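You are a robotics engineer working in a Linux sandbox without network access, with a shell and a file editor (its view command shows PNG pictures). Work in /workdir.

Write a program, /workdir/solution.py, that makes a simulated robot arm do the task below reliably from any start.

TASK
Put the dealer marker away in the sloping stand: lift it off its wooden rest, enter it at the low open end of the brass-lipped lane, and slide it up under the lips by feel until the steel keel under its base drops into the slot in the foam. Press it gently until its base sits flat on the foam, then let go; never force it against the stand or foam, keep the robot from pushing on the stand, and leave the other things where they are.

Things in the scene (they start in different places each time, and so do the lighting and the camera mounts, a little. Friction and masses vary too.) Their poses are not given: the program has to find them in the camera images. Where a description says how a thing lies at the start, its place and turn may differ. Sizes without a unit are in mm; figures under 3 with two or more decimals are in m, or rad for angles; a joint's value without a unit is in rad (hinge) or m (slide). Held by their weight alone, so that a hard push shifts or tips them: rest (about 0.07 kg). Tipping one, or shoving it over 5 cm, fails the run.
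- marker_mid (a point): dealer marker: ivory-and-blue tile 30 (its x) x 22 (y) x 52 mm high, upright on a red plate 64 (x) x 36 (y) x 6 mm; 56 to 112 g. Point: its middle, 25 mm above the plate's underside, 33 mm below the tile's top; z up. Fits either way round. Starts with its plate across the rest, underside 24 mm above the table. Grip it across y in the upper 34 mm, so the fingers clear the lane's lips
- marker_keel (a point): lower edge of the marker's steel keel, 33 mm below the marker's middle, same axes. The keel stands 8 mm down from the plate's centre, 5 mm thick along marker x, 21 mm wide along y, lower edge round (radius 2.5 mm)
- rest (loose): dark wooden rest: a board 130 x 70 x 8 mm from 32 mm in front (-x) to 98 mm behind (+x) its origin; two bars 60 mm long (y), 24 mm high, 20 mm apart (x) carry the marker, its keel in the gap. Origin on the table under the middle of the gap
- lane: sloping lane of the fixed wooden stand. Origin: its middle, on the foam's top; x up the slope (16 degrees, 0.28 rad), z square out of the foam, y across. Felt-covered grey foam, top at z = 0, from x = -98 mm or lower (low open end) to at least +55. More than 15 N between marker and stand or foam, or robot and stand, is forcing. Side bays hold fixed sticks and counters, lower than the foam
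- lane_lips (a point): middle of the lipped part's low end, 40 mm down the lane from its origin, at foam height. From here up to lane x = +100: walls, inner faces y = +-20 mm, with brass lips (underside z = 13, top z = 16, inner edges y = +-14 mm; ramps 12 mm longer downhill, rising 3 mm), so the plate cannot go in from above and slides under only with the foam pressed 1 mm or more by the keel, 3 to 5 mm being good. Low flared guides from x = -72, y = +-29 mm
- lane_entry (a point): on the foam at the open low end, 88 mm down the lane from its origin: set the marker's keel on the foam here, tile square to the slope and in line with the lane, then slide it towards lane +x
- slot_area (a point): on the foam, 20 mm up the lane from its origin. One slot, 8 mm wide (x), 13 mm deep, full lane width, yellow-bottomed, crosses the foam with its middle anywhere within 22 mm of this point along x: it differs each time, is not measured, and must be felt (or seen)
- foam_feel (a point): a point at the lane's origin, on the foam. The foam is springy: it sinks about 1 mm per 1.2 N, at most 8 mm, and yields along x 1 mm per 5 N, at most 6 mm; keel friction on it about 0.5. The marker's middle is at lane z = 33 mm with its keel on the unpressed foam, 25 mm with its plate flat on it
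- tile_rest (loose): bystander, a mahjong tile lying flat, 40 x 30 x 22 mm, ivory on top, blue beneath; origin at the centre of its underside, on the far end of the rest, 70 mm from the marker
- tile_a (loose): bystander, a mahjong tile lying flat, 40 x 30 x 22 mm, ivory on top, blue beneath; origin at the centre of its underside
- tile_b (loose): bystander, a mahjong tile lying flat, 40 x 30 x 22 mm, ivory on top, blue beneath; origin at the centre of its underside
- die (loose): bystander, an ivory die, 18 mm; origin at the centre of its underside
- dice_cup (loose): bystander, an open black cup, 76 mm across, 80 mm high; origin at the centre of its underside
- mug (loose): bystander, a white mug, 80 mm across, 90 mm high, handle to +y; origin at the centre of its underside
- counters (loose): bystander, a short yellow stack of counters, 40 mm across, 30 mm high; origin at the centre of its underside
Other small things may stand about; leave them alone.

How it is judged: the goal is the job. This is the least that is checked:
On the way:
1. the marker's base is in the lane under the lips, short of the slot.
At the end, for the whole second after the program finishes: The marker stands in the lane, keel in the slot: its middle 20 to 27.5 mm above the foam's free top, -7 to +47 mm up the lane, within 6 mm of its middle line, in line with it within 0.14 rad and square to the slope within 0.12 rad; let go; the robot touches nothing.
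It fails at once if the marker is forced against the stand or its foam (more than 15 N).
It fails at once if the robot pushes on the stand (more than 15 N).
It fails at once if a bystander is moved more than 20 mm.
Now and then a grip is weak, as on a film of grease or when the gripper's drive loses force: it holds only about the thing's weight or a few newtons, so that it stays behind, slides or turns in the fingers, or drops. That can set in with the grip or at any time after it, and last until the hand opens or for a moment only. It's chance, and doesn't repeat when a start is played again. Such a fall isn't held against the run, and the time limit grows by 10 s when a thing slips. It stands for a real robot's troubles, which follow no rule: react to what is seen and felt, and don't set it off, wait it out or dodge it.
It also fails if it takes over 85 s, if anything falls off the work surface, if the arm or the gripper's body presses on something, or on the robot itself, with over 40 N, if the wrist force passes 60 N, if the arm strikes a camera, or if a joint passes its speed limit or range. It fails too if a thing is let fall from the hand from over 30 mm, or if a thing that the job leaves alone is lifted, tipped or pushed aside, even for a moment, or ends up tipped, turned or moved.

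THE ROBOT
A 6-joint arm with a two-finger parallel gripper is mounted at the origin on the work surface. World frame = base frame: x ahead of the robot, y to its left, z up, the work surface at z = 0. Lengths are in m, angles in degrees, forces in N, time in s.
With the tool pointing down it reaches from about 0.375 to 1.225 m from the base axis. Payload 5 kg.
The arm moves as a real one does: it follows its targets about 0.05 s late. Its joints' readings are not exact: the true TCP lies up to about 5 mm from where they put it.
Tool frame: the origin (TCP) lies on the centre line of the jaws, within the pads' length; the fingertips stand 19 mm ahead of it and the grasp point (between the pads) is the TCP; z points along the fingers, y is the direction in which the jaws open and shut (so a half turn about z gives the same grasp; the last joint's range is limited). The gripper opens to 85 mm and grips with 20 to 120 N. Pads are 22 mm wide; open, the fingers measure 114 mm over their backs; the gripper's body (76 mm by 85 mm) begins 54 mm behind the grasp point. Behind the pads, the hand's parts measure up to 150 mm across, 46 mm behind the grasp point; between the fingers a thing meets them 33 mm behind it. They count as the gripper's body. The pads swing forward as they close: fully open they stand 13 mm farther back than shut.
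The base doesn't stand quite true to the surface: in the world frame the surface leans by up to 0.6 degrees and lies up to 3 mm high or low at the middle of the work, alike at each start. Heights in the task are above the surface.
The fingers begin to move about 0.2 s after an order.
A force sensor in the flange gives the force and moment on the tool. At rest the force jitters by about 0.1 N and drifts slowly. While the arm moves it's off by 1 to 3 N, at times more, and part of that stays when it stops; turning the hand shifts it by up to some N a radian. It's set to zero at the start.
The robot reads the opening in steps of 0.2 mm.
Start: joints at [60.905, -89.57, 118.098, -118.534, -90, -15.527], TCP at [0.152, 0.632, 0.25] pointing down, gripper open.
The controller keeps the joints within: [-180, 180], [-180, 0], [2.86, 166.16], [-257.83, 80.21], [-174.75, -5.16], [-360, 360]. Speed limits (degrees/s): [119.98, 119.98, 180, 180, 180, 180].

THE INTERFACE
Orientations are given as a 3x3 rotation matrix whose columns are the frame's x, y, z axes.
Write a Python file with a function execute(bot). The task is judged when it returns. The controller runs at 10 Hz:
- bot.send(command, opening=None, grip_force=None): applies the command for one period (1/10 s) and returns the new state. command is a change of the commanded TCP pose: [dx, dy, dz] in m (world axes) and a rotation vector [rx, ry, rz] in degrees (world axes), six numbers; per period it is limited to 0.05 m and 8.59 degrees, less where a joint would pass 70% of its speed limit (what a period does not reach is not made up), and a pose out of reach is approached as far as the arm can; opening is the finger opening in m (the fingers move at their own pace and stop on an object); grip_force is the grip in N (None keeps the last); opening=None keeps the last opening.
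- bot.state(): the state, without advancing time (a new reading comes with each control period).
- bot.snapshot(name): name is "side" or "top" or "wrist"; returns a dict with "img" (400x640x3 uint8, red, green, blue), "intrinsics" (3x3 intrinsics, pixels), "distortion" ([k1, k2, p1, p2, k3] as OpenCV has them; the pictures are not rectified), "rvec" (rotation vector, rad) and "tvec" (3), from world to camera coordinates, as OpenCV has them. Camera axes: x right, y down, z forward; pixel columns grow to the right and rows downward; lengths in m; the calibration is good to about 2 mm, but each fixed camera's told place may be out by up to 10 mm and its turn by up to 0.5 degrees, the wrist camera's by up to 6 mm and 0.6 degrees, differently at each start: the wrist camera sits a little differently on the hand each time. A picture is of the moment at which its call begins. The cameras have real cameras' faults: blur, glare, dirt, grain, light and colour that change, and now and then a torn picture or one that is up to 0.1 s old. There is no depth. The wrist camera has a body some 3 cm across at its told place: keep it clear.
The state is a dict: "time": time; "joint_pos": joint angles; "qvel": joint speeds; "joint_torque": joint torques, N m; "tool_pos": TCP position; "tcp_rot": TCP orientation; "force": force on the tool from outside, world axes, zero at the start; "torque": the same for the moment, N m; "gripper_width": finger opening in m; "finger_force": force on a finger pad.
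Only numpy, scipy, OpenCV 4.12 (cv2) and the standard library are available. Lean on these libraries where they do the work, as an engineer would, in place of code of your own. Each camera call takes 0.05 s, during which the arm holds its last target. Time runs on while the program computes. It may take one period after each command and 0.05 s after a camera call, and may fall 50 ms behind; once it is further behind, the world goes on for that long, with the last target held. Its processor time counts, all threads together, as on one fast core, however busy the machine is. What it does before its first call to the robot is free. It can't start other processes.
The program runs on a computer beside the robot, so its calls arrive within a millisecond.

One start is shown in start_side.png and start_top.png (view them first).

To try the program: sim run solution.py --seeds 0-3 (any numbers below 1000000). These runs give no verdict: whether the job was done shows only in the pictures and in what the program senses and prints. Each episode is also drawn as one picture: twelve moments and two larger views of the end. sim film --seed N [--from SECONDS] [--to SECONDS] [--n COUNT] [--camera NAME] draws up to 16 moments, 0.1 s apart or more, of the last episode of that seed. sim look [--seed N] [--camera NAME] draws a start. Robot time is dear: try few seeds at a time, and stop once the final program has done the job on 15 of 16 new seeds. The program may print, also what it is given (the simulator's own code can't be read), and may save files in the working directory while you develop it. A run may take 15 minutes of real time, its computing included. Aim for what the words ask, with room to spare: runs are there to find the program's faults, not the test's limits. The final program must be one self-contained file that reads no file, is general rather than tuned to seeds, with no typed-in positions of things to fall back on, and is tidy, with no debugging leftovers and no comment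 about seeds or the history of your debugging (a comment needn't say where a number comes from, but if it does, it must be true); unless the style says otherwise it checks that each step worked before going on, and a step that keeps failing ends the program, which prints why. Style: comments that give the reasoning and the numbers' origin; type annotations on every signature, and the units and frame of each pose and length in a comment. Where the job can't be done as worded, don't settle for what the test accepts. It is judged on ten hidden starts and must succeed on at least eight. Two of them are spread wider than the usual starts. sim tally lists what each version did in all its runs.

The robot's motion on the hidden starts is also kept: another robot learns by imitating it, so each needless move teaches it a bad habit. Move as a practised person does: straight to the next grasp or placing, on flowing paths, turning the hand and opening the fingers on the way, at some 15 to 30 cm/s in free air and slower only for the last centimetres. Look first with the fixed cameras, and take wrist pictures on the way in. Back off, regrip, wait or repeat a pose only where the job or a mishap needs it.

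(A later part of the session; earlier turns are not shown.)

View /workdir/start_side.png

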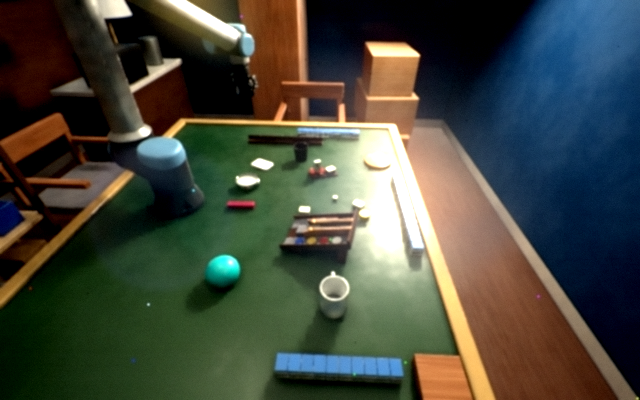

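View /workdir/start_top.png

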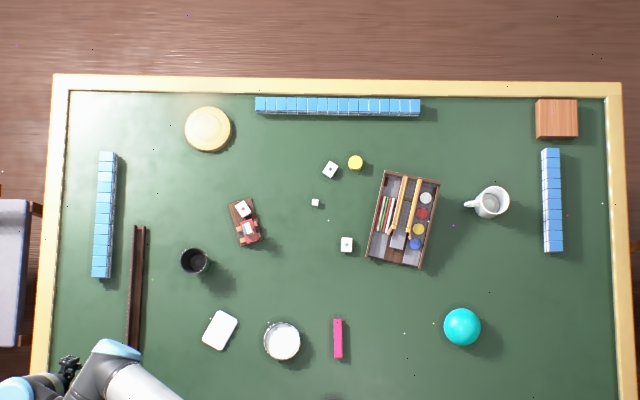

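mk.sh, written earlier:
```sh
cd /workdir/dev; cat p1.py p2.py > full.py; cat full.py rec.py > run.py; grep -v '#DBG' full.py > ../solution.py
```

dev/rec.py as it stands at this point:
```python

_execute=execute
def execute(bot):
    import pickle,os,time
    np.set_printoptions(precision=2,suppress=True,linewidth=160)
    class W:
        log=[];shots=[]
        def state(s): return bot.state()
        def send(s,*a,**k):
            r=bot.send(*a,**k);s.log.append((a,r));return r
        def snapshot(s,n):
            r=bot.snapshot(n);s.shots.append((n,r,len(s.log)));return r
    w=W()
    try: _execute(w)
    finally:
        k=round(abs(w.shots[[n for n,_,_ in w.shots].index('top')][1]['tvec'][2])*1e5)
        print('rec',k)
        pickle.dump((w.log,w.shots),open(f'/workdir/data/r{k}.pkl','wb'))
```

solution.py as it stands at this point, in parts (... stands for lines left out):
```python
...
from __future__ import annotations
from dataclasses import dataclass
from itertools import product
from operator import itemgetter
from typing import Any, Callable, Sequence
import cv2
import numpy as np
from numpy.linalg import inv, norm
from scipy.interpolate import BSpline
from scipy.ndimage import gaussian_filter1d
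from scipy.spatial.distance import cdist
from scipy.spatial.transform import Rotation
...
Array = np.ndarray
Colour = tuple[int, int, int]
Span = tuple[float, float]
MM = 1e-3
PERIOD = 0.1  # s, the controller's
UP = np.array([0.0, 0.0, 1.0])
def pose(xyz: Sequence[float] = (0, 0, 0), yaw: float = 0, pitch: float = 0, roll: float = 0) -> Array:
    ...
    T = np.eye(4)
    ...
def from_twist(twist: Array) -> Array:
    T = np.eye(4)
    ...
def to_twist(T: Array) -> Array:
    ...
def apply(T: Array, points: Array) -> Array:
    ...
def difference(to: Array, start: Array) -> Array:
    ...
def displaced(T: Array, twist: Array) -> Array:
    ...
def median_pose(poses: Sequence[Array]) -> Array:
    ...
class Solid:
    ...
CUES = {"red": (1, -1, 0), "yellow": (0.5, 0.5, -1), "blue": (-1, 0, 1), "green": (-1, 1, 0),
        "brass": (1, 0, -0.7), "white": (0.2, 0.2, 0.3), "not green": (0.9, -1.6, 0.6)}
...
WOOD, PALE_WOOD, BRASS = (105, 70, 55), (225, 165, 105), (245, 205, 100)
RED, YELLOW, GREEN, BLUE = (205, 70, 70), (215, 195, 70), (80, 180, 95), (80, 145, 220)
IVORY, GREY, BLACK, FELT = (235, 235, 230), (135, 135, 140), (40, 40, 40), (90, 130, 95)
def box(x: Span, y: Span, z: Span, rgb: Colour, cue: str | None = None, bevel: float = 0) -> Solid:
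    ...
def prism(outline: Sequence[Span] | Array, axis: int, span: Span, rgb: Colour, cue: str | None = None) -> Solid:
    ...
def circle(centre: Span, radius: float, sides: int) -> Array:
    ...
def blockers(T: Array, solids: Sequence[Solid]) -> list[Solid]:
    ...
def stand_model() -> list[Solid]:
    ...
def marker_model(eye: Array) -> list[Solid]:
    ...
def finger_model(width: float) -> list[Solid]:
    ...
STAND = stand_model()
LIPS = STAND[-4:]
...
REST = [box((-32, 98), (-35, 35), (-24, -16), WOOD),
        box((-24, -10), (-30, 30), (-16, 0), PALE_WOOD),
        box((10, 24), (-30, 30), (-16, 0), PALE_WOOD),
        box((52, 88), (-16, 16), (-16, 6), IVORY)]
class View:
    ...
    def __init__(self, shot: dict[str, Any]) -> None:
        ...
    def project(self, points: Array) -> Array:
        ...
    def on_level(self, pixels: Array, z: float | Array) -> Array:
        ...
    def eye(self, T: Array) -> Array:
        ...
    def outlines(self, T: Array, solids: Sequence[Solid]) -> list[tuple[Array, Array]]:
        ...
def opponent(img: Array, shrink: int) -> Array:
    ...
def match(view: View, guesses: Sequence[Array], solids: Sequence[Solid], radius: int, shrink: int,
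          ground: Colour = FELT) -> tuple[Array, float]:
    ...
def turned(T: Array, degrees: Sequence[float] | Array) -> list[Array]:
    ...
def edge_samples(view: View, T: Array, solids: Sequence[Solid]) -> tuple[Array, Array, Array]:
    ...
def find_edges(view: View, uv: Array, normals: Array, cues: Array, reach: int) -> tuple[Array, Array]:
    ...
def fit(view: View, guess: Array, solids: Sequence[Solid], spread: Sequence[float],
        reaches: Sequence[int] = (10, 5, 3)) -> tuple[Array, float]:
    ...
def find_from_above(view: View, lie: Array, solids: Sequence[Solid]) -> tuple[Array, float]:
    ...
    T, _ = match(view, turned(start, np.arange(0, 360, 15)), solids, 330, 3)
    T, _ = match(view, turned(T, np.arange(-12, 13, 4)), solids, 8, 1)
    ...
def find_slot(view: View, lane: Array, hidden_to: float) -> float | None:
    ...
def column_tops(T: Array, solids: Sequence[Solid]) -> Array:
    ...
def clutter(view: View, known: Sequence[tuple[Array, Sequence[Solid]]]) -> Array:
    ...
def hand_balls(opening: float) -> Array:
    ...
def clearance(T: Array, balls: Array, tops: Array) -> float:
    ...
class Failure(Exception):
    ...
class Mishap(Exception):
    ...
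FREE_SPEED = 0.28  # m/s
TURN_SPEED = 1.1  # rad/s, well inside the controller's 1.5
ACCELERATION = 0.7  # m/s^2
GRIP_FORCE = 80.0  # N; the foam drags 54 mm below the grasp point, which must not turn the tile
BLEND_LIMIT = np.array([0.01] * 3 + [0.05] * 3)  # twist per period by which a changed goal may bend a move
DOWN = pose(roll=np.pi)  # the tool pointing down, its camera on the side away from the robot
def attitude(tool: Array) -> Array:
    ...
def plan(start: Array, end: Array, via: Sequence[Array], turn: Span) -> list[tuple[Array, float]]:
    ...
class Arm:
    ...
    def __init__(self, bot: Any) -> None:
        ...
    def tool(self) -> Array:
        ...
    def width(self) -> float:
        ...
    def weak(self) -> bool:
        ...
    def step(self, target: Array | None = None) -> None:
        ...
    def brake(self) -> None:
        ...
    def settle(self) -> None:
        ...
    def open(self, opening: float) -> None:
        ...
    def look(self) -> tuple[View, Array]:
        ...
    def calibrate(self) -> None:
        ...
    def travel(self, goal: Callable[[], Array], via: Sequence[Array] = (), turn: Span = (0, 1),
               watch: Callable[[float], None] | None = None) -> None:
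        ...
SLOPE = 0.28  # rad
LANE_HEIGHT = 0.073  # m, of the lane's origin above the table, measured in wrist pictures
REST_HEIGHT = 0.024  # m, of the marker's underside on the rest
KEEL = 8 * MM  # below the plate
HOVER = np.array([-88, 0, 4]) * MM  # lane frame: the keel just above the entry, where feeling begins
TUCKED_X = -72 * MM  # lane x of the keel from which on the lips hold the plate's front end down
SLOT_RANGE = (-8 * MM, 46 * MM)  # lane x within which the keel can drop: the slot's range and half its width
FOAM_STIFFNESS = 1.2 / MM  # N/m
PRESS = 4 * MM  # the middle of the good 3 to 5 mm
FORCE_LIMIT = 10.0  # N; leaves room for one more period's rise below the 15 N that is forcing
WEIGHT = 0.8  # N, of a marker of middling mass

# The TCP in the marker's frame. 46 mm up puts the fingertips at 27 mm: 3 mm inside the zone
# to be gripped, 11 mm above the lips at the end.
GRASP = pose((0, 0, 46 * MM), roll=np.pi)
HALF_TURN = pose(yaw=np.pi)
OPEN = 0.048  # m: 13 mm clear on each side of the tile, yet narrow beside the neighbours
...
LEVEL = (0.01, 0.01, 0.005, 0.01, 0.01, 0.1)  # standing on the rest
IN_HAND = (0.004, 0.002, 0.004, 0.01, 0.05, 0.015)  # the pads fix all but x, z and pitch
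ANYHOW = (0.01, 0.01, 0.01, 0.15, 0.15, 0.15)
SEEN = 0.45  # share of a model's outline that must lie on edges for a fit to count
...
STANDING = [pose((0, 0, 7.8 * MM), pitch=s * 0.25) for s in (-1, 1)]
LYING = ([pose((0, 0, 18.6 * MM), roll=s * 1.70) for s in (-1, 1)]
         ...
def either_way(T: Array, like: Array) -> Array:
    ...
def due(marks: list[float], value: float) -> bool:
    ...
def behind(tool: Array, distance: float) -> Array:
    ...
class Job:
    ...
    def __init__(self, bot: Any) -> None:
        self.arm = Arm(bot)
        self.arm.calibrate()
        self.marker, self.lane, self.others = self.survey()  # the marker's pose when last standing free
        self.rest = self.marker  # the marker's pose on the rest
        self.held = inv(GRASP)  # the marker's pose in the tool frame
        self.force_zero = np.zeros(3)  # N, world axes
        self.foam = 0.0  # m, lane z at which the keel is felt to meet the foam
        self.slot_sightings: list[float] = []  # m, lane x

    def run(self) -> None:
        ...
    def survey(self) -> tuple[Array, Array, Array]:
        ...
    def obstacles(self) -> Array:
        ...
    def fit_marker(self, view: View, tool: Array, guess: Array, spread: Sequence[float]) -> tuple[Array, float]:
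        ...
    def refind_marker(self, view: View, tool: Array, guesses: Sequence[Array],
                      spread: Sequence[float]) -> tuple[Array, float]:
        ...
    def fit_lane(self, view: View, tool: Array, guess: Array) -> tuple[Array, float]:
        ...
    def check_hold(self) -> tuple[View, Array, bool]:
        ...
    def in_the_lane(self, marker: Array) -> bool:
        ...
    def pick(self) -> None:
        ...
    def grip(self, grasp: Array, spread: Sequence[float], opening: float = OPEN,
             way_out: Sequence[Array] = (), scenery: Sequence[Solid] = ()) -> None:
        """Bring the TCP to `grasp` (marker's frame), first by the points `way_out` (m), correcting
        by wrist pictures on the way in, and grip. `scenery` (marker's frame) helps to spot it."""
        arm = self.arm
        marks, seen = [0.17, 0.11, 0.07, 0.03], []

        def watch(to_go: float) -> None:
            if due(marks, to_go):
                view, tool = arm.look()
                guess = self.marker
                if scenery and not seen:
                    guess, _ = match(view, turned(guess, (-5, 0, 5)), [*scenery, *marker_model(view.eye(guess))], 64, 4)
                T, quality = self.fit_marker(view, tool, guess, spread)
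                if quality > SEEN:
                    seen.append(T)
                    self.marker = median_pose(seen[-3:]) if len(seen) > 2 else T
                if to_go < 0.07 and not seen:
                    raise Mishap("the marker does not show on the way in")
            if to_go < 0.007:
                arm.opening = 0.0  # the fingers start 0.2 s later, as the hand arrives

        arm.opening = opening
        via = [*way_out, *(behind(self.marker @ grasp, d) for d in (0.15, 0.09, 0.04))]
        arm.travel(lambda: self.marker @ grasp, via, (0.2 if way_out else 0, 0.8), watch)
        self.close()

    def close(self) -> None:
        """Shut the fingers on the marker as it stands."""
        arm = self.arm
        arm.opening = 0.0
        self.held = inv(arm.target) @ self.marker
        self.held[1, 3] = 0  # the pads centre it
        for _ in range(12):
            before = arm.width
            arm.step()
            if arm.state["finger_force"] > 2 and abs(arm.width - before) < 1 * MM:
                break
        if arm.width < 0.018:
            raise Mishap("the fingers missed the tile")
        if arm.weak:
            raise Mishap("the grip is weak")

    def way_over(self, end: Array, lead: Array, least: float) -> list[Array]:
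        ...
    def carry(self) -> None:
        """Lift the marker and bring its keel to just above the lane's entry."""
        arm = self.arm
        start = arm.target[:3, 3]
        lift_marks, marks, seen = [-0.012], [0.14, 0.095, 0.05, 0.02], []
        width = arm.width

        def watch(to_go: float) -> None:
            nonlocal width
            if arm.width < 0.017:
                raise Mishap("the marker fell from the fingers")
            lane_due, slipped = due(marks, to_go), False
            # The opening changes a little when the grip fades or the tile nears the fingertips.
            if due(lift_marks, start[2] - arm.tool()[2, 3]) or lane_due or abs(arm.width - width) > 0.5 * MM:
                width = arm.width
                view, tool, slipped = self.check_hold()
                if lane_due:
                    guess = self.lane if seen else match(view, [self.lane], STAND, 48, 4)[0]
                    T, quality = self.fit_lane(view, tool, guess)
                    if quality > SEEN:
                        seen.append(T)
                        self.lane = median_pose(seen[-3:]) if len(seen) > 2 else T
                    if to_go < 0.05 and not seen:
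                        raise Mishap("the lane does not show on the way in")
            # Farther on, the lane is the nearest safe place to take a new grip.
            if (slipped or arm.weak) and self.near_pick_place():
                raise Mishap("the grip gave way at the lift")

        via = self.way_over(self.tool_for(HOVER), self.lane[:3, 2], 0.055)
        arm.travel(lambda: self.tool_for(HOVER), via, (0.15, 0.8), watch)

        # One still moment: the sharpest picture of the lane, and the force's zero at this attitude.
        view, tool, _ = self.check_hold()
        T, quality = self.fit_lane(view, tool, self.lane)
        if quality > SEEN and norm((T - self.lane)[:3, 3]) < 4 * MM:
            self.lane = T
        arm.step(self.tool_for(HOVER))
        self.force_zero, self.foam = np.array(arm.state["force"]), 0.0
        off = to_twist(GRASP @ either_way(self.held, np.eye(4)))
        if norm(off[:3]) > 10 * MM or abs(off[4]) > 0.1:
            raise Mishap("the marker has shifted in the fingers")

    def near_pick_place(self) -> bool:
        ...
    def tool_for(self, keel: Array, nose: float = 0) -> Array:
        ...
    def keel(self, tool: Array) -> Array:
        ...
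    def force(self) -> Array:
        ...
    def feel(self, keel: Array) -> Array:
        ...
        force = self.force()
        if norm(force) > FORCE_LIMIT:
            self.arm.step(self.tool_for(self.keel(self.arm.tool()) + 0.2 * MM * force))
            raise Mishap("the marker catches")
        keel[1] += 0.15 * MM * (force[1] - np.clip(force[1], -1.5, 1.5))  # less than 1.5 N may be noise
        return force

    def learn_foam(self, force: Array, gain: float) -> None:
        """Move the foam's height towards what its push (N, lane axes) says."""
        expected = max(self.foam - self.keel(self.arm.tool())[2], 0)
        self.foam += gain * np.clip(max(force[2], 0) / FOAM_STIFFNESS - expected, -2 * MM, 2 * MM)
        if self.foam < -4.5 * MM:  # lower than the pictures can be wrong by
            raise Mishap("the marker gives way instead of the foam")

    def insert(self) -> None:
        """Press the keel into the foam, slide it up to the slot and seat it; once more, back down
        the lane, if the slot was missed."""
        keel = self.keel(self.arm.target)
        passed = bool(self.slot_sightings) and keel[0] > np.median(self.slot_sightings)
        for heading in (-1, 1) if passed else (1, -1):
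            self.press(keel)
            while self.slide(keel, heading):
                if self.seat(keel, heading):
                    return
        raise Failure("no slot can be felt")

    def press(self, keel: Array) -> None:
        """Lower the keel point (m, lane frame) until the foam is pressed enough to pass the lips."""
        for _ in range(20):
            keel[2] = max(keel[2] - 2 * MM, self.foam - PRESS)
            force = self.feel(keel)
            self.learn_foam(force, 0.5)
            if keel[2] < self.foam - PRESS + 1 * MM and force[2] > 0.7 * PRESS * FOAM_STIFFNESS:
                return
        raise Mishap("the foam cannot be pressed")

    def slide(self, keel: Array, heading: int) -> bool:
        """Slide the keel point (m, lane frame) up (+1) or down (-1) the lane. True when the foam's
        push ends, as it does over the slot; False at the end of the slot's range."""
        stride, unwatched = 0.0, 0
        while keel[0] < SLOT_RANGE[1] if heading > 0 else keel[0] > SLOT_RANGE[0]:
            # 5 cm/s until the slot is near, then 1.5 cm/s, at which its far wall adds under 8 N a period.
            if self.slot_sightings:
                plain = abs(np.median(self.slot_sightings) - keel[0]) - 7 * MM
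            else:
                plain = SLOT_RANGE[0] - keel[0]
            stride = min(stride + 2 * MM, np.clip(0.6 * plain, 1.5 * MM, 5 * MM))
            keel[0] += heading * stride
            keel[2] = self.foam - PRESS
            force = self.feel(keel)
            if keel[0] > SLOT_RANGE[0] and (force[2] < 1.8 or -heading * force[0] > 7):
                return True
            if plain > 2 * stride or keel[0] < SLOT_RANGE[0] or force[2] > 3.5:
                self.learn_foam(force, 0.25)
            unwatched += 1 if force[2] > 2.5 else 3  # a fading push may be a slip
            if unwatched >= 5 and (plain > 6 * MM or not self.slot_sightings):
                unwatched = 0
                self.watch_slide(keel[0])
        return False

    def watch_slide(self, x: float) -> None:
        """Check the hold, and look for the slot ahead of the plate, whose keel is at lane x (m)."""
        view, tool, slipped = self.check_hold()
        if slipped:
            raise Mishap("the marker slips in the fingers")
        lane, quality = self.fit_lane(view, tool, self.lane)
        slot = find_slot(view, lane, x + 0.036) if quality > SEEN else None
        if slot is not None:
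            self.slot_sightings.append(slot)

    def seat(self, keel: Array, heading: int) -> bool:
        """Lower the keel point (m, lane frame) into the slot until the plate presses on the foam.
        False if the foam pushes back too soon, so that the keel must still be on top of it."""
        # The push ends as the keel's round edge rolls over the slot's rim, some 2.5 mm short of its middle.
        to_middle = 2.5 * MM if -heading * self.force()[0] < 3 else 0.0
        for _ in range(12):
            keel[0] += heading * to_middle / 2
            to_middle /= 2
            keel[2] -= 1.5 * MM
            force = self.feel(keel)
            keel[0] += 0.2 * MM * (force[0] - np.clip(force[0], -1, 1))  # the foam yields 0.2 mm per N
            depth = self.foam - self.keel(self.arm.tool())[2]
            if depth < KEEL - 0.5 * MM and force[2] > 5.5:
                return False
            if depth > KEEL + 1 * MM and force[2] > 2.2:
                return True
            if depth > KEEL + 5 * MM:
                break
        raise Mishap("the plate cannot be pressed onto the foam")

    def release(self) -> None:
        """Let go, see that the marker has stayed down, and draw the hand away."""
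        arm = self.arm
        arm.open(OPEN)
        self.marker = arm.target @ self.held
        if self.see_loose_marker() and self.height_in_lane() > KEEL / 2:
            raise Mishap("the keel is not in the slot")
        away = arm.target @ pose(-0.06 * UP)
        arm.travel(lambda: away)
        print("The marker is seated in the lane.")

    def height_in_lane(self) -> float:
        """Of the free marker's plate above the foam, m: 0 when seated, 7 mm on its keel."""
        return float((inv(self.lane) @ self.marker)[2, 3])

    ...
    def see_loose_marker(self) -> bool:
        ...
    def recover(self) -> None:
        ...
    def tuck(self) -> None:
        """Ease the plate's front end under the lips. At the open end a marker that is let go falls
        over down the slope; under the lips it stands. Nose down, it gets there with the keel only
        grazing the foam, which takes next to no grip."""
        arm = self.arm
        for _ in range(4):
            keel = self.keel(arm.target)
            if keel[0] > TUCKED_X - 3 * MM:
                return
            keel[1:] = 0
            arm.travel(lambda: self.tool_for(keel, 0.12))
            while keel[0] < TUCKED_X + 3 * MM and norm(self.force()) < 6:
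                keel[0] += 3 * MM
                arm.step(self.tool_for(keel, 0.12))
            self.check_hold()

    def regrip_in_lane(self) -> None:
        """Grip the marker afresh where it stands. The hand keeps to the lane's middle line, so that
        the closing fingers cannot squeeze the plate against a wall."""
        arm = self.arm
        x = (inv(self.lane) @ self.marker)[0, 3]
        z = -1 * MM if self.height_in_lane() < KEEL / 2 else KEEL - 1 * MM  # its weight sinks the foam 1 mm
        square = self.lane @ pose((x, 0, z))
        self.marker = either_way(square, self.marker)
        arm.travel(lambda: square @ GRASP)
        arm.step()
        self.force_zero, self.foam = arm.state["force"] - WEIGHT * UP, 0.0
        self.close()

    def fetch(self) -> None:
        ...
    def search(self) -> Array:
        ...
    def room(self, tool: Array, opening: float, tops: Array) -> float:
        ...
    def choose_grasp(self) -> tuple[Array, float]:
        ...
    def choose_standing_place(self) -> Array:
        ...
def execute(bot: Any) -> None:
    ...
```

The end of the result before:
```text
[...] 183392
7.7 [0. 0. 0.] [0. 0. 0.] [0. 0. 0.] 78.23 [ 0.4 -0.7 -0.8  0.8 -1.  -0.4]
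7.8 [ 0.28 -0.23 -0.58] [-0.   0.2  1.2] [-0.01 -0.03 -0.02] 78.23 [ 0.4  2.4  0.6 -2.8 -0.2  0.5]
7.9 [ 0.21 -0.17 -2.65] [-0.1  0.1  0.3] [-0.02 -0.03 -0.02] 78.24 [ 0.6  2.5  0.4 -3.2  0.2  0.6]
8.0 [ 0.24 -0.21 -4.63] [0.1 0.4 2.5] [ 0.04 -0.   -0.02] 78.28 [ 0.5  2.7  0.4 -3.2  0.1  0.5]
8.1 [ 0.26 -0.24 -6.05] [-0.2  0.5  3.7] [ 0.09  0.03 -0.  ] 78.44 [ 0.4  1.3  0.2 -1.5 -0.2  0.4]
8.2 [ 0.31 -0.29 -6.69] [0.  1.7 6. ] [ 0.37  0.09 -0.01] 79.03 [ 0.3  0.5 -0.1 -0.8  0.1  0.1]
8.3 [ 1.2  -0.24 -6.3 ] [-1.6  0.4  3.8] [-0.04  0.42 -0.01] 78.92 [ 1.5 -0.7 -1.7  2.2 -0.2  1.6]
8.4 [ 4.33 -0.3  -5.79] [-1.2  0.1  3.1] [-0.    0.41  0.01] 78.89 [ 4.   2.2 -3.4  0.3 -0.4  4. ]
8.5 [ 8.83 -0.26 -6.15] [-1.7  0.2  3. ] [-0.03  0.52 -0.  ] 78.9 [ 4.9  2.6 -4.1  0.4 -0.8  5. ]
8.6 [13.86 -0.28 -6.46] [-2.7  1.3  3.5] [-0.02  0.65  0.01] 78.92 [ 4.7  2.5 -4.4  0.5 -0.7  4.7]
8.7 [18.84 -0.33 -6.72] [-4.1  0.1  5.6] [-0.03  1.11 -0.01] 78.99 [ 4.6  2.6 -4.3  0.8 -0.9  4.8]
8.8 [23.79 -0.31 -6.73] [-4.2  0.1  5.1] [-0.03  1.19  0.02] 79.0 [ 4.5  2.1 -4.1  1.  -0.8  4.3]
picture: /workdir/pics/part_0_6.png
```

```bash
cd /workdir/dev; cat full.py > exp.py; cat >> exp.py <<'E'

def execute(bot):
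    np.set_printoptions(precision=2,suppress=True,linewidth=160)
    j=Job(bot);j.pick();j.carry();a=j.arm
    def go(x,z,n=1):
        for i in range(n):
            a.step(j.tool_for(np.array([x,0,z])*MM));f=j.force()
            print('P',x,z,(j.keel(a.tool())*1e3).round(2),f.round(1),round(a.state['finger_force'],2))
        return norm(f)>9
    for z in np.arange(2,-6.1,-1):
        if go(-88,z,2): break
    go(-88,z,4);go(-88,0,2)
    print('P fast')
    for z in (-2,-4,-4.3,-4.3,-4.3,-4.3,-4.3): go(-88,z)
    go(-88,1,2)
    print('P diag')
    for x,z in ((-88,0),(-87,-2),(-85,-3.5),(-82,-4.3),(-80,-4.3),(-80,-4.3),(-80,-4.3)): go(x,z)
    go(-80,0,2)
    for z in (-2,-4,-4.3,-4.3,-4.3,-4.3): go(-80,z)
E
cd ..; sim run dev/exp.py --seeds 6 | grep -E '^ *P|seed|peak'
```

```text
seed 6: ran (14.82 s, 0.22 s of it while the program computed)
  peaks (forces smoothed over 0.04 s; joint_speed as a share of its limit): {'wrist_N': 19.16, 'joint_speed': 0.31}
    P -88 2.0 [-87.92   0.01   2.98] [0.8 0.9 0.3] 78.29
    P -88 2.0 [-88.12  -0.05   1.9 ] [ 0.3  0.2 -0.8] 78.29
    P -88 1.0 [-88.06  -0.01   1.43] [ 0.5 -0.3 -0.5] 78.29
    P -88 1.0 [-88.12  -0.04   0.92] [ 0.2 -0.6 -0.2] 78.29
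    P -88 0.0 [-88.05  -0.01   0.45] [ 0.7 -0.5 -0.7] 78.29
    P -88 0.0 [-88.08  -0.02  -0.06] [ 0.4 -0.7  0.1] 78.29
    P -88 -1.0 [-88.02   0.01  -0.53] [ 0.6 -0.4  0.7] 78.31
    P -88 -1.0 [-88.05  -0.    -1.03] [ 0.4 -0.3  0.6] 78.31
    P -88 -2.0 [-87.99   0.03  -1.5 ] [-0.2 -0.2  1.5] 78.32
    P -88 -2.0 [-88.01   0.01  -2.01] [-0.1 -0.1  1.7] 78.34
    P -88 -3.0 [-87.95   0.04  -2.48] [0.1 0.2 2.4] 78.38
    P -88 -3.0 [-87.97   0.03  -2.98] [-0.2  0.3  3.1] 78.43
    P -88 -4.0 [-87.91   0.05  -3.46] [0.1 0.2 4.1] 78.51
    P -88 -4.0 [-87.82   0.08  -3.88] [-1.1 -0.5  7.6] 79.08
    P -88 -5.0 [-87.7    0.11  -4.31] [-2.8 -1.8 15.3] 80.21
    P -88 -5.0 [-87.57   0.16  -4.66] [-3.5 -1.9 19.3] 81.07
    P -88 -5.0 [-87.57   0.16  -4.65] [-3.3 -2.  18.2] 81.05
    P -88 -5.0 [-87.57   0.16  -4.64] [-3.6 -2.1 18.4] 81.05
    P -88 -5.0 [-87.57   0.16  -4.64] [-3.4 -1.9 18.5] 81.05
    P -88 -5.0 [-87.57   0.17  -4.63] [-3.4 -1.8 18.1] 81.04
    P -88 0 [-88.02   0.05  -2.35] [-0.6  0.4  1.9] 78.87
    P -88 0 [-87.91   0.08   0.14] [0.4 0.1 0. ] 78.67
    P fast
    P -88 -2 [-87.88   0.03  -0.93] [0.9 0.1 1.3] 78.68
    P -88 -4 [-87.88   0.06  -2.97] [ 0.1 -0.   2.8] 78.71
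    P -88 -4.3 [-87.73   0.09  -4.03] [-0.8 -0.7  9.6] 79.41
    P -88 -4.3 [-87.69   0.1   -4.11] [-1.1 -1.   9.9] 79.51
    P -88 -4.3 [-87.68   0.11  -4.08] [-1.  -1.2  9.4] 79.51
    P -88 -4.3 [-87.68   0.11  -4.08] [-0.9 -1.   9.5] 79.51
    P -88 -4.3 [-87.68   0.11  -4.08] [-1.1 -1.3  9. ] 79.51
    P -88 1 [-88.02   0.03  -1.54] [1.2 0.  1.1] 78.83
    P -88 1 [-87.91   0.07   1.13] [-0.1  0.3 -0.2] 78.58
    P diag
    P -88 0 [-87.97  -0.02   0.54] [-0.2 -0.1 -0.4] 78.58
    P -87 -2 [-87.53   0.02  -1.04] [-0.4 -0.   1.2] 78.61
    P -85 -3.5 [-86.04   0.01  -2.81] [-0.7 -0.3  2.7] 78.64
    P -82 -4.3 [-83.52   0.04  -3.93] [-3.7 -0.2  9.4] 79.27
    P -80 -4.3 [-81.03   0.1   -4.26] [-4.8 -0.3 11.2] 79.69
    P -80 -4.3 [-79.86   0.12  -4.16] [-1.2 -1.3 10. ] 79.66
    P -80 -4.3 [-79.68   0.13  -4.08] [-0.8 -0.3  8.8] 79.65
    P -80 0 [-80.05   0.03  -2.06] [-0.6  0.3  1.6] 78.93
    P -80 0 [-79.91   0.07   0.12] [ 0.1  0.2 -0.2] 78.63
    P -80 -2 [-79.89   0.02  -0.94] [0.3 0.4 0.2] 78.65
    P -80 -4 [-79.88   0.05  -2.98] [ 0.3 -0.2  2.7] 78.69
    P -80 -4.3 [-79.74   0.08  -4.03] [-0.5 -0.3  8.8] 79.35
    P -80 -4.3 [-79.69   0.09  -4.11] [-0.9 -1.   8.9] 79.44
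    P -80 -4.3 [-79.7    0.1   -4.09] [-0.7 -1.   8.8] 79.44
    P -80 -4.3 [-79.69   0.1   -4.08] [-0.6 -1.   8.6] 79.44
seed 6 drawn, picture: /workdir/pics/film_13_6.png
```

```bash
cd /workdir/dev; python3 - <<'E'
s=open('p2.py').read()
def R(a,b):
    global s
    assert s.count(a)==1,(a,s.count(a)); s=s.replace(a,b)
R('''PRESS = 4 * MM  # the middle of the good 3 to 5 mm
''','''# Measured at the entry, the foam turns ten times stiffer a little beyond 3 mm, so the low end of
# the good 3 to 5 mm is used, and every press creeps up on its force.
SLIDE_PUSH = 3.1 * MM * FOAM_STIFFNESS  # N
SEAT_PUSH = 2.5  # N, three times the marker's weight
NO_PUSH = 1.9  # N; half the sliding push, and over three times the noise of a slow move
DEEPEST = -7.5 * MM  # lane z of the sliding keel beyond which the pictures cannot be to blame
SEATED_BELOW = 2.5 * MM  # lane z of a free marker's plate: -1 mm when seated, 7 mm on its keel
''')
R("        self.foam = 0.0  # m, lane z at which the keel is felt to meet the foam\n","")
R('''        arm.step(self.tool_for(HOVER))
        self.force_zero, self.foam = np.array(arm.state["force"]), 0.0
''','''        arm.step()
        self.force_zero = np.array(arm.state["force"])
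''')
R("np.r_[keel,self.foam]*1e3","keel*1e3")
R('self.force_zero, self.foam = arm.state["force"] - WEIGHT * UP, 0.0','self.force_zero = arm.state["force"] - WEIGHT * UP')
a=s.index("    def learn_foam");b=s.index("    def watch_slide")
s=s[:a]+'''    def insert(self) -> None:
        """Press the keel into the foam, slide it up to the slot and seat it; once more, back down
        the lane, if the slot was missed."""
        keel = self.keel(self.arm.target)
        keel[1] = 0
        if keel[2] < SEATED_BELOW - KEEL / 2 - 2 * MM:  # gripped afresh with the keel already in the slot
            self.press(keel, SEAT_PUSH, DEEPEST - KEEL)
            return
        if keel[0] < TUCKED_X:
            keel[0] = HOVER[0]
        self.press(keel, SLIDE_PUSH, DEEPEST)
        passed = bool(self.slot_sightings) and keel[0] > np.median(self.slot_sightings)
        for heading in (-1, 1) if passed else (1, -1):
            while self.slide(keel, heading):
                if self.seat(keel, heading):
                    return
        raise Failure("no slot can be felt")

    def press(self, keel: Array, push: float, lowest: float) -> None:
        """Lower the keel point (m, lane frame) until the foam pushes back with `push` N, each step
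        by half of what is missing, but not below lane z `lowest` (m)."""
        force = self.force()
        while force[2] < push - 0.4:
            keel[2] -= np.clip(0.5 * (push - force[2]) / FOAM_STIFFNESS, 0.3 * MM, 1.3 * MM)
            if keel[2] < lowest:
                raise Mishap("the marker gives way instead of the foam")
            force = self.feel(keel)

    def slide(self, keel: Array, heading: int) -> bool:
        """Slide the keel point (m, lane frame) up (+1) or down (-1) the lane. True when the foam's
        push ends, as it does over the slot; False at the end of the slot's range."""
        stride, unwatched = 0.0, 0
        while keel[0] < SLOT_RANGE[1] if heading > 0 else keel[0] > SLOT_RANGE[0]:
            # 5 cm/s until the slot is near, then 1.5 cm/s, at which its far wall adds under 8 N a period.
            if self.slot_sightings:
                plain = abs(np.median(self.slot_sightings) - keel[0]) - 7 * MM
            else:
                plain = SLOT_RANGE[0] - keel[0]
            stride = min(stride + 2 * MM, np.clip(0.6 * plain, 1.5 * MM, 5 * MM))
            keel[0] += heading * stride
            force = self.feel(keel)
            if keel[0] > SLOT_RANGE[0] and (force[2] < NO_PUSH or -heading * force[0] > 7):
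                return True
            if plain > 2 * MM or force[2] > SLIDE_PUSH:  # near the slot, a fading push is not followed down
                keel[2] += 0.15 * np.clip(force[2] - SLIDE_PUSH, -2.5, 2.5) / FOAM_STIFFNESS
            if keel[2] < DEEPEST:
                raise Mishap("the marker gives way instead of the foam")
            unwatched += 1 if force[2] > NO_PUSH else 3  # a lost push may be a slip
            if unwatched >= 5 and (plain > 6 * MM or not self.slot_sightings):
                unwatched = 0
                self.watch_slide(keel[0])
        return False

'''+s[b:]
a=s.index("    def seat");b=s.index("    def release")
s=s[:a]+'''    def seat(self, keel: Array, heading: int) -> bool:
        """Lower the keel point (m, lane frame) into the slot until the plate presses on the foam.
        False if the foam pushes back too soon, so that the keel must still be on top of it."""
        # The push ends as the keel's round edge rolls over the slot's rim, some 2 mm short of its
        # middle; the far wall, if that was met first, is 1.5 mm past it.
        keel[0] += heading * (2 * MM if -heading * self.force()[0] < 4 else -1.5 * MM)
        self.feel(keel)
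        sliding = keel[2]
        self.press(keel, SEAT_PUSH, sliding - KEEL - 2 * MM)
        return sliding - keel[2] > KEEL / 2  # 7 mm if all is as it should be

'''+s[b:]
R("self.height_in_lane() > KEEL / 2","self.height_in_lane() > SEATED_BELOW")
R('''"""Of the free marker's plate above the foam, m: 0 when seated, 7 mm on its keel."""''','''"""Of the free marker's plate above the foam, m."""''')
R("keel[2] < SEATED_BELOW - KEEL / 2 - 2 * MM:","keel[2] < -KEEL / 2:")
R('''            keel[1:] = 0
            arm.travel(lambda: self.tool_for(keel, 0.12))''','''            keel[1:] = 0, 1 * MM
            arm.travel(lambda: self.tool_for(keel, nose))''')
R("arm.step(self.tool_for(keel, 0.12))","arm.step(self.tool_for(keel, nose))")
R('''grip."""
        arm = self.arm
        for _ in range(4):''','''grip."""
        arm, nose = self.arm, 0.14  # rad: halfway between touching the lips and touching the foam
        for _ in range(4):''')
open('p2.py','w').write(s)
s=open('rec.py').read()
s=s.replace("            r=bot.send(*a,**k);","""            a=list(a)
            if a[1]==0.0 and FAULT:
                st=bot.state()
                if s.t0 is None and st['finger_force']>40: s.t0=st['time']
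                if s.t0 is not None and not s.done and FAULT[0]<=st['time']-s.t0<FAULT[1]:
                    a[1]=FAULT[2];s.on=True
            elif s.on: s.done=True
            r=bot.send(*a,**k)
            if HIDE and a[1]!=0.0 and s.on and not s.done and r['gripper_width']<.0235: r=dict(r,finger_force=78.,gripper_width=.021)
            """).replace("log=[];","t0=None;on=done=False;log=[];").replace("_execute=execute","_execute=execute\nFAULT=None\nHIDE=False")
open('rec.py','w').write(s)
E
sh mk.sh; cd ..; sim run dev/run.py --seeds 9-12 > dev/o.txt; grep -vE '^ *(pick|lane|hold|slot)' dev/o.txt
```

```text
seed 9: ran (16.32 s, 0.22 s of it while the program computed)
  peaks (forces smoothed over 0.04 s; joint_speed as a share of its limit): {'wrist_N': 6.23, 'joint_speed': 0.32}
  printed:
    calib 0.7755102040816326 [-1.89  3.13 -1.07]
    top 0.7028223872184753 0.7789648175239563 [0.67 0.17 0.02 0.   0.   0.14] [ 0.62 -0.16  0.07  0.02 -0.28  0.16]
    At 4.8 s: the grip gave way at the lift.
    loose 0.75
      9.67 [-88.     0.     2.48] [-0.1  0.  -0.1] 78 21.0
      9.77 [-88.     0.     1.18] [-0.5  0.5  0.3] 78 21.0
      9.87 [-88.     0.    -0.12] [ 0.  -0.   0.5] 78 21.0
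      9.97 [-88.     0.    -1.42] [-0.5  1.1  0.4] 78 21.0
      10.07 [-88.     0.    -2.72] [-0.8  0.7  1.7] 78 21.0
      10.17 [-88.     0.    -3.56] [-1.   0.9  3.1] 78 21.0
      10.27 [-88.     0.    -3.86] [-0.6  1.   2.9] 78 21.0
      10.37 [-88.     0.    -4.21] [-0.6  1.3  4.1] 79 21.0
      10.47 [-86.     0.    -4.21] [-2.8  1.   5. ] 79 21.0
      10.57 [-82.     0.    -4.04] [-3.3  1.1  4.4] 79 21.0
      10.67 [-77.     0.    -3.96] [-3.   0.2  2.5] 79 21.0
      10.77 [-72.    0.   -4.1] [-2.9 -0.   4.5] 79 21.0
      10.87 [-67.     0.    -4.01] [-2.3 -0.1  4.4] 79 21.0
      11.02 [-62.     0.    -3.92] [-2.9  0.8  3. ] 79 21.0
      11.12 [-57.     0.    -4.01] [-2.8  0.8  4.2] 79 21.0
      11.22 [-52.     0.    -3.95] [-2.7  0.3  3.2] 79 21.0
      11.32 [-47.     0.    -4.02] [-2.5  0.5  3.4] 79 21.0
      11.42 [-42.     0.    -4.05] [-2.8 -0.1  3.7] 79 21.0
      11.57 [-37.     0.    -4.06] [-3.8 -0.1  3.8] 79 21.0
      11.67 [-32.     0.    -4.05] [-4.1  0.4  3. ] 79 21.0
      11.77 [-27.     0.    -4.14] [-2.8  0.4  3.3] 79 21.0
      11.87 [-22.     0.    -4.18] [-3.1 -0.   5. ] 79 21.0
      11.97 [-17.     0.    -4.03] [-2.7  0.   4. ] 79 21.0
      12.12 [-12.     0.    -3.99] [-3.2  1.6  2.8] 79 21.0
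      12.22 [-7.    0.01 -4.1 ] [-2.7 -0.2  3. ] 79 21.0
      12.32 [-2.    0.01 -4.2 ] [-2.8  0.8  3.8] 79 21.0
      12.42 [ 3.    0.01 -4.19] [-3.4  0.7  4.3] 79 21.0
      12.52 [ 8.    0.01 -4.11] [-2.7  0.   3.4] 79 21.0
      again 0.77 [ 2.03  0.07  2.62  0.58 -4.13  0.95]
      12.67 [13.    0.01 -4.15] [-2.7  0.6  3.8] 79 21.0
      12.77 [18.    0.01 -4.15] [-2.9 -0.2  3. ] 79 21.0
      12.87 [21.    0.01 -4.23] [-2.3  0.1  3.8] 79 21.0
      12.97 [22.5   0.01 -4.22] [-1.9 -0.   4. ] 79 21.0
      13.07 [24.    0.01 -4.18] [-2.   0.5  3.9] 79 21.0
      13.17 [25.5   0.01 -4.15] [-0.4 -0.2  1.1] 79 21.0
      13.27 [27.5   0.01 -4.15] [-1.  -0.  -0.5] 78 21.0
      13.37 [27.5   0.01 -5.39] [-1.2  0.3 -0.1] 78 21.0
      13.47 [27.5   0.01 -6.47] [-0.8  0.5 -0.6] 78 21.0
      13.57 [27.5   0.01 -7.76] [-0.6  0.5 -0.6] 78 21.0
      13.67 [27.5   0.01 -9.04] [-0.7  0.7  0.4] 78 21.0
      13.77 [27.5   0.01 -9.91] [-0.6  0.3  1.2] 78 21.0
      13.87 [ 27.5    0.01 -10.45] [-0.6  0.8  2.2] 79 21.0
    loose 0.7
    free [25.73 -2.08 -3.42 -0.66 -0.63  4.5 ]
    The marker is seated in the lane.
    rec 184975
seed 10: ran (15.96 s, 0.21 s of it while the program computed)
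  peaks (forces smoothed over 0.04 s; joint_speed as a share of its limit): {'wrist_N': 9.58, 'joint_speed': 0.34}
  printed:
    calib 0.9361702127659575 [-5.46 -3.11  2.86]
    top 0.8288847208023071 0.7408907413482666 [ 0.56 -0.24  0.02  0.    0.    0.38] [ 0.57  0.24  0.07 -0.03 -0.28 -0.19]
      9.31 [-88.     0.     2.32] [-0.4  0.2 -0.6] 78 20.8
      9.41 [-88.     0.     1.02] [-0.2  0.2  0.3] 78 20.8
      9.51 [-88.     0.    -0.28] [-0.   0.3  0.9] 78 20.8
      9.61 [-88.     0.    -1.45] [-0.4  0.9  1.8] 78 20.8
      9.71 [-88.     0.    -2.25] [-0.6  0.5  3.1] 79 20.8
      9.81 [-88.     0.    -2.55] [-1.3  0.1  7.5] 79 20.8
      9.91 [-86.     0.    -2.55] [-3.8  0.2  9.1] 79 20.8
      10.01 [-82.     0.    -2.24] [-6.3  0.7  7.6] 79 20.8
      10.11 [-77.     0.    -1.93] [-4.8 -0.3  4.7] 79 20.8
      10.21 [-72.    0.   -1.8] [-2.6  0.9  3.1] 79 20.8
      10.31 [-67.     0.    -1.88] [-2.4  0.6  3. ] 79 20.8
      10.46 [-62.     0.    -1.96] [-2.2  0.   2.9] 79 20.8
      10.56 [-57.     0.    -2.06] [-3.1 -0.2  4.6] 79 20.8
      10.66 [-52.     0.    -1.95] [-3.1  0.2  4.9] 79 20.8
      10.76 [-47.    0.   -1.8] [-3.  -0.2  4.7] 79 20.8
      10.86 [-42.     0.    -1.68] [-3.   0.4  2.9] 79 20.8
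      11.01 [-37.     0.    -1.78] [-2.8  1.   3. ] 79 20.8
      11.11 [-32.     0.    -1.87] [-2.6  0.6  4.4] 79 20.8
      11.21 [-27.     0.    -1.78] [-2.7  1.   3.1] 79 20.8
      11.31 [-22.     0.    -1.86] [-2.4  0.   3.7] 79 20.8
      11.41 [-17.     0.    -1.86] [-2.9  0.8  4. ] 79 20.8
      11.56 [-12.     0.    -1.82] [-3.1  0.6  3.7] 79 20.8
      11.66 [-7.    0.   -1.81] [-2.8  1.   3.5] 79 20.8
      11.76 [-2.    0.   -1.83] [-3.   0.5  4. ] 79 20.8
      11.86 [ 3.   0.  -1.8] [-2.8  0.4  4.8] 79 20.8
      11.96 [ 8.    0.   -1.66] [-2.2  0.5  3.4] 79 20.8
      12.11 [13.   0.  -1.7] [-2.5  0.8  3.9] 79 20.8
      12.21 [18.    0.   -1.68] [-2.1 -0.3  3.8] 79 20.8
      12.31 [21.9   0.   -1.68] [-2.6 -0.2  3.5] 79 20.8
      12.41 [23.46  0.   -1.71] [-1.3  0.2  4.3] 79 20.8
      12.51 [24.96  0.   -1.63] [-1.9 -0.1  4.3] 79 20.8
      12.61 [26.46  0.   -1.55] [-1.4  0.9  3.4] 79 20.8
      12.71 [27.96  0.   -1.55] [1.1 0.6 1.2] 79 20.8
      12.81 [29.96  0.   -1.55] [ 0.2  0.8 -0.2] 79 20.8
      12.91 [29.96  0.   -2.69] [0.7 0.5 0.2] 79 20.8
      13.01 [29.96  0.   -3.66] [-0.1  0.8 -0.2] 79 20.8
      13.11 [29.96  0.   -4.79] [-0.2  0.7  0. ] 79 20.8
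      13.21 [29.96  0.   -5.81] [-0.3  0.7  0.3] 79 20.8
      13.31 [29.96  0.   -6.72] [0.1 0.7 0.8] 79 20.8
      13.41 [29.96  0.   -7.43] [-0.1  0.3  1.7] 79 20.8
      13.51 [29.96  0.   -7.75] [-0.4  0.3  2.2] 79 20.8
    loose 0.76
    free [27.33 -0.85 -1.96 -0.01  0.02  0.76]
    The marker is seated in the lane.
    rec 185619
seed 11: ran (16.47 s, 0.87 s of it while the program computed)
  peaks (forces smoothed over 0.04 s; joint_speed as a share of its limit): {'wrist_N': 6.11, 'joint_speed': 0.3}
  printed:
    calib 0.8804347826086957 [-7.06  2.42  1.42]
    top 0.746557891368866 0.533841609954834 [ 0.63 -0.14  0.02  0.    0.   -0.37] [ 0.54  0.26  0.07 -0.04 -0.28 -0.29]
    top 0.7401098012924194 0.5085039138793945 [ 0.63 -0.14  0.02  0.    0.   -0.37] [ 0.54  0.26  0.07 -0.04 -0.28 -0.29]
    top 0.7233555316925049 0.4172860383987427 [ 0.63 -0.14  0.02  0.    0.   -0.37] [ 0.7  -0.13  0.07  0.13 -0.26  0.9 ]
    top 0.7506155371665955 0.5429229140281677 [ 0.63 -0.14  0.02  0.    0.   -0.37] [ 0.54  0.26  0.07 -0.04 -0.28 -0.29]
      9.77 [-88.     0.     2.06] [-0.2  0.3  0.4] 78 21.0
      9.87 [-88.     0.     0.76] [0.1 0.5 0.6] 78 21.0
      9.97 [-88.     0.    -0.53] [-0.6 -0.   0.8] 78 21.0
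      10.07 [-88.     0.    -1.76] [-0.4  0.2  1.5] 78 21.0
      10.17 [-88.     0.    -2.69] [-0.  -0.1  2.5] 78 21.0
      10.27 [-88.     0.    -3.21] [0.4 0.1 3. ] 78 21.0
      10.37 [-88.     0.    -3.51] [-0.3  0.3  2.6] 78 21.0
      10.47 [-88.     0.    -3.98] [-0.1  0.4  3.1] 78 21.0
      10.57 [-88.     0.    -4.28] [-0.2  0.5  3.5] 78 21.0
      10.67 [-86.     0.    -4.28] [-1.5  0.1  4.7] 78 21.0
      10.77 [-82.     0.    -4.16] [-2.1 -0.1  3.4] 78 21.0
      10.87 [-77.    0.   -4.2] [-2.5  0.   3.9] 78 21.0
      10.97 [-72.     0.    -4.18] [-1.6  0.3  4.1] 78 21.0
      11.07 [-67.     0.    -4.12] [-2.5  0.   4.2] 78 21.0
      11.22 [-62.     0.    -4.06] [-2.1 -0.3  3.8] 78 21.0
      11.32 [-57.     0.    -4.05] [-1.8 -0.1  3.6] 78 21.0
      11.42 [-52.     0.    -4.06] [-2.9 -0.3  3.1] 78 21.0
      11.52 [-47.     0.    -4.14] [-2.   0.2  3.6] 78 21.0
      11.62 [-42.     0.    -4.15] [-2.3  0.5  3.6] 78 21.0
      again 0.78 [ 1.87  0.13  3.69 -0.64 -1.43 -0.32]
      11.82 [-37.     0.    -4.17] [-1.7 -0.1  4.1] 78 21.0
      11.92 [-32.     0.    -4.13] [-2.5  0.2  4. ] 78 21.0
      12.02 [-27.    0.   -4.1] [-1.8  0.5  4.4] 78 21.0
      12.12 [-22.     0.    -4.02] [-2.   0.6  4.3] 78 21.0
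      12.22 [-17.     0.    -3.94] [-2.5 -0.1  4.1] 78 21.0
      12.37 [-12.    0.   -3.9] [-2.2 -0.4  4.1] 78 21.0
      12.47 [-7.    0.   -3.84] [-2.1  0.1  3.4] 78 21.0
      12.57 [-2.    0.   -3.88] [-2.5 -0.4  3.4] 78 21.0
      12.67 [ 3.    0.   -3.92] [-3.2 -0.5  2.5] 78 21.0
      12.77 [ 8.    0.   -4.07] [-2.   0.   3.5] 78 21.0
      12.92 [11.9  0.  -4.1] [-3.  -0.1  3.8] 78 21.0
      13.02 [13.46  0.   -4.1 ] [-1.3  0.4  4.3] 78 21.0
      13.12 [14.96  0.   -4.02] [-1.1  0.3  4. ] 78 21.0
      13.22 [16.46  0.   -3.98] [-0.2  0.2  1.3] 79 21.0
      13.32 [18.46  0.   -3.98] [-0.6  0.2 -0.4] 78 21.0
      13.42 [18.46  0.   -5.17] [-0.2  0.4 -0.5] 79 21.0
      13.52 [18.46  0.   -6.4 ] [-0.2 -0.2  0.2] 78 21.0
      13.62 [18.46  0.   -7.36] [-0.9  0.1 -0.3] 78 21.0
      13.72 [18.46  0.   -8.53] [-0.2 -0.2  0.1] 79 21.0
      13.82 [18.46  0.   -9.53] [-1.  -0.3  1.5] 79 21.0
      13.92 [18.46  0.   -9.96] [-0.5 -0.1  1.9] 79 21.0
      14.02 [ 18.46   0.   -10.26] [-0.2 -0.1  2.7] 79 21.0
    loose 0.6
    free [16.9  -1.19 -2.36 -0.06  0.56  4.26]
    The marker is seated in the lane.
    rec 188213
seed 12: ran (14.96 s, 0.21 s of it while the program computed)
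  peaks (forces smoothed over 0.04 s; joint_speed as a share of its limit): {'wrist_N': 7.17, 'joint_speed': 0.33}
  printed:
    calib 0.8080808080808081 [-0.35  0.2  -3.26]
    top 0.7831727862358093 0.8068746328353882 [ 0.62  0.27  0.02  0.    0.   -0.16] [ 0.57 -0.21  0.07 -0.03 -0.28 -0.19]
      7.91 [-88.     0.     2.63] [ 0.2 -0.5  0.3] 78 21.0
      8.01 [-88.     0.     1.33] [ 0.5 -0.2  0.2] 78 21.0
      8.11 [-88.     0.     0.03] [-0.1 -0.1  0.3] 78 21.0
      8.21 [-88.     0.    -1.27] [-0.1  0.3  0.9] 78 21.0
      8.31 [-88.     0.    -2.45] [-0.  -0.2  2.2] 78 21.0
      8.41 [-88.    0.   -3.1] [-0.1 -0.2  2.8] 78 21.0
      8.51 [-88.     0.    -3.48] [-0.1  0.5  2.7] 78 21.0
      8.61 [-88.     0.    -3.89] [-0.5  0.6  4.7] 79 21.0
      8.71 [-86.     0.    -3.89] [-2.9 -0.2  6.6] 79 21.0
      8.81 [-82.     0.    -3.58] [-3.5  0.2  5.5] 79 21.0
      8.91 [-77.     0.    -3.36] [-2.4 -0.2  3.5] 79 21.0
      9.01 [-72.     0.    -3.39] [-1.8 -0.7  3. ] 79 21.0
      9.11 [-67.     0.    -3.47] [-1.9 -0.2  3.4] 79 21.0
      9.26 [-62.     0.    -3.51] [-2.8 -0.2  4.3] 79 21.0
      9.36 [-57.     0.    -3.44] [-3.1 -0.1  4. ] 79 21.0
      9.46 [-52.    0.   -3.4] [-2.5 -0.1  4.4] 79 21.0
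      9.56 [-47.     0.    -3.31] [-1.6  0.1  3.6] 79 21.0
      9.66 [-42.     0.    -3.33] [-1.8  0.1  3.6] 79 21.0
      9.81 [-37.     0.    -3.34] [-2.7  0.5  3.5] 79 21.0
      9.91 [-32.     0.    -3.37] [-2.5 -0.4  3.7] 79 21.0
      10.01 [-27.     0.    -3.37] [-2.8  0.3  4.5] 79 21.0
      10.11 [-22.     0.    -3.27] [-2.9 -0.2  3.3] 79 21.0
      10.21 [-17.     0.    -3.32] [-2.3 -0.1  3.6] 79 21.0
      10.36 [-12.     0.    -3.34] [-2.7  0.   4.2] 79 21.0
      10.46 [-7.    0.   -3.28] [-2.4  0.5  4. ] 79 21.0
      10.56 [-2.    0.   -3.25] [-2.1 -0.1  4.4] 79 21.0
      10.66 [ 3.    0.   -3.17] [-2.4  0.1  4.4] 79 21.0
      10.76 [ 8.    0.   -3.08] [-1.9 -1.   4. ] 79 21.0
      10.91 [13.    0.   -3.04] [-3.  -0.2  3.5] 79 21.0
      11.01 [18.    0.   -3.07] [-1.8 -0.   3.9] 79 21.0
      11.11 [23.    0.   -3.05] [-2.1 -0.1  3.2] 79 21.0
      11.21 [28.    0.   -3.11] [-1.9 -0.8  3. ] 79 21.0
      11.31 [30.85  0.   -3.19] [-2.4  0.1  3.9] 79 21.0
      11.41 [32.35  0.   -3.17] [-1.8 -0.1  4. ] 79 21.0
      11.51 [33.85  0.   -3.14] [-1.5 -0.5  4.1] 79 21.0
      11.61 [35.35  0.   -3.09] [0.5 0.5 2.1] 79 21.0
      11.71 [36.85  0.   -3.09] [-0.   0.6  0.9] 79 21.0
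      11.81 [38.85  0.   -3.09] [-0.2  0.5  0. ] 79 21.0
      11.91 [38.85  0.   -4.11] [-0.2  0.6 -0.1] 79 21.0
      12.01 [38.85  0.   -5.2 ] [ 0.2 -0.1 -0. ] 79 21.0
      12.11 [38.85  0.   -6.26] [-0.2  0.  -0.1] 79 21.0
      12.21 [38.85  0.   -7.32] [-0.3 -0.4 -0.2] 79 21.0
      12.31 [38.85  0.   -8.46] [-0.   0.2  0.6] 79 21.0
      12.41 [38.85  0.   -9.26] [-0.8 -0.   1.9] 79 21.0
      12.51 [38.85  0.   -9.56] [-0.4  0.3  2.6] 79 21.0
    loose 0.73
    free [36.14 -1.2  -1.47 -0.36  0.03  2.78]
    The marker is seated in the lane.
    rec 184431
seed 9 drawn, picture: /workdir/pics/film_17_9.png
seed 10 drawn, picture: /workdir/pics/film_17_10.png
seed 11 drawn, picture: /workdir/pics/film_17_11.png
seed 12 drawn, picture: /workdir/pics/film_17_12.png
4 run
```

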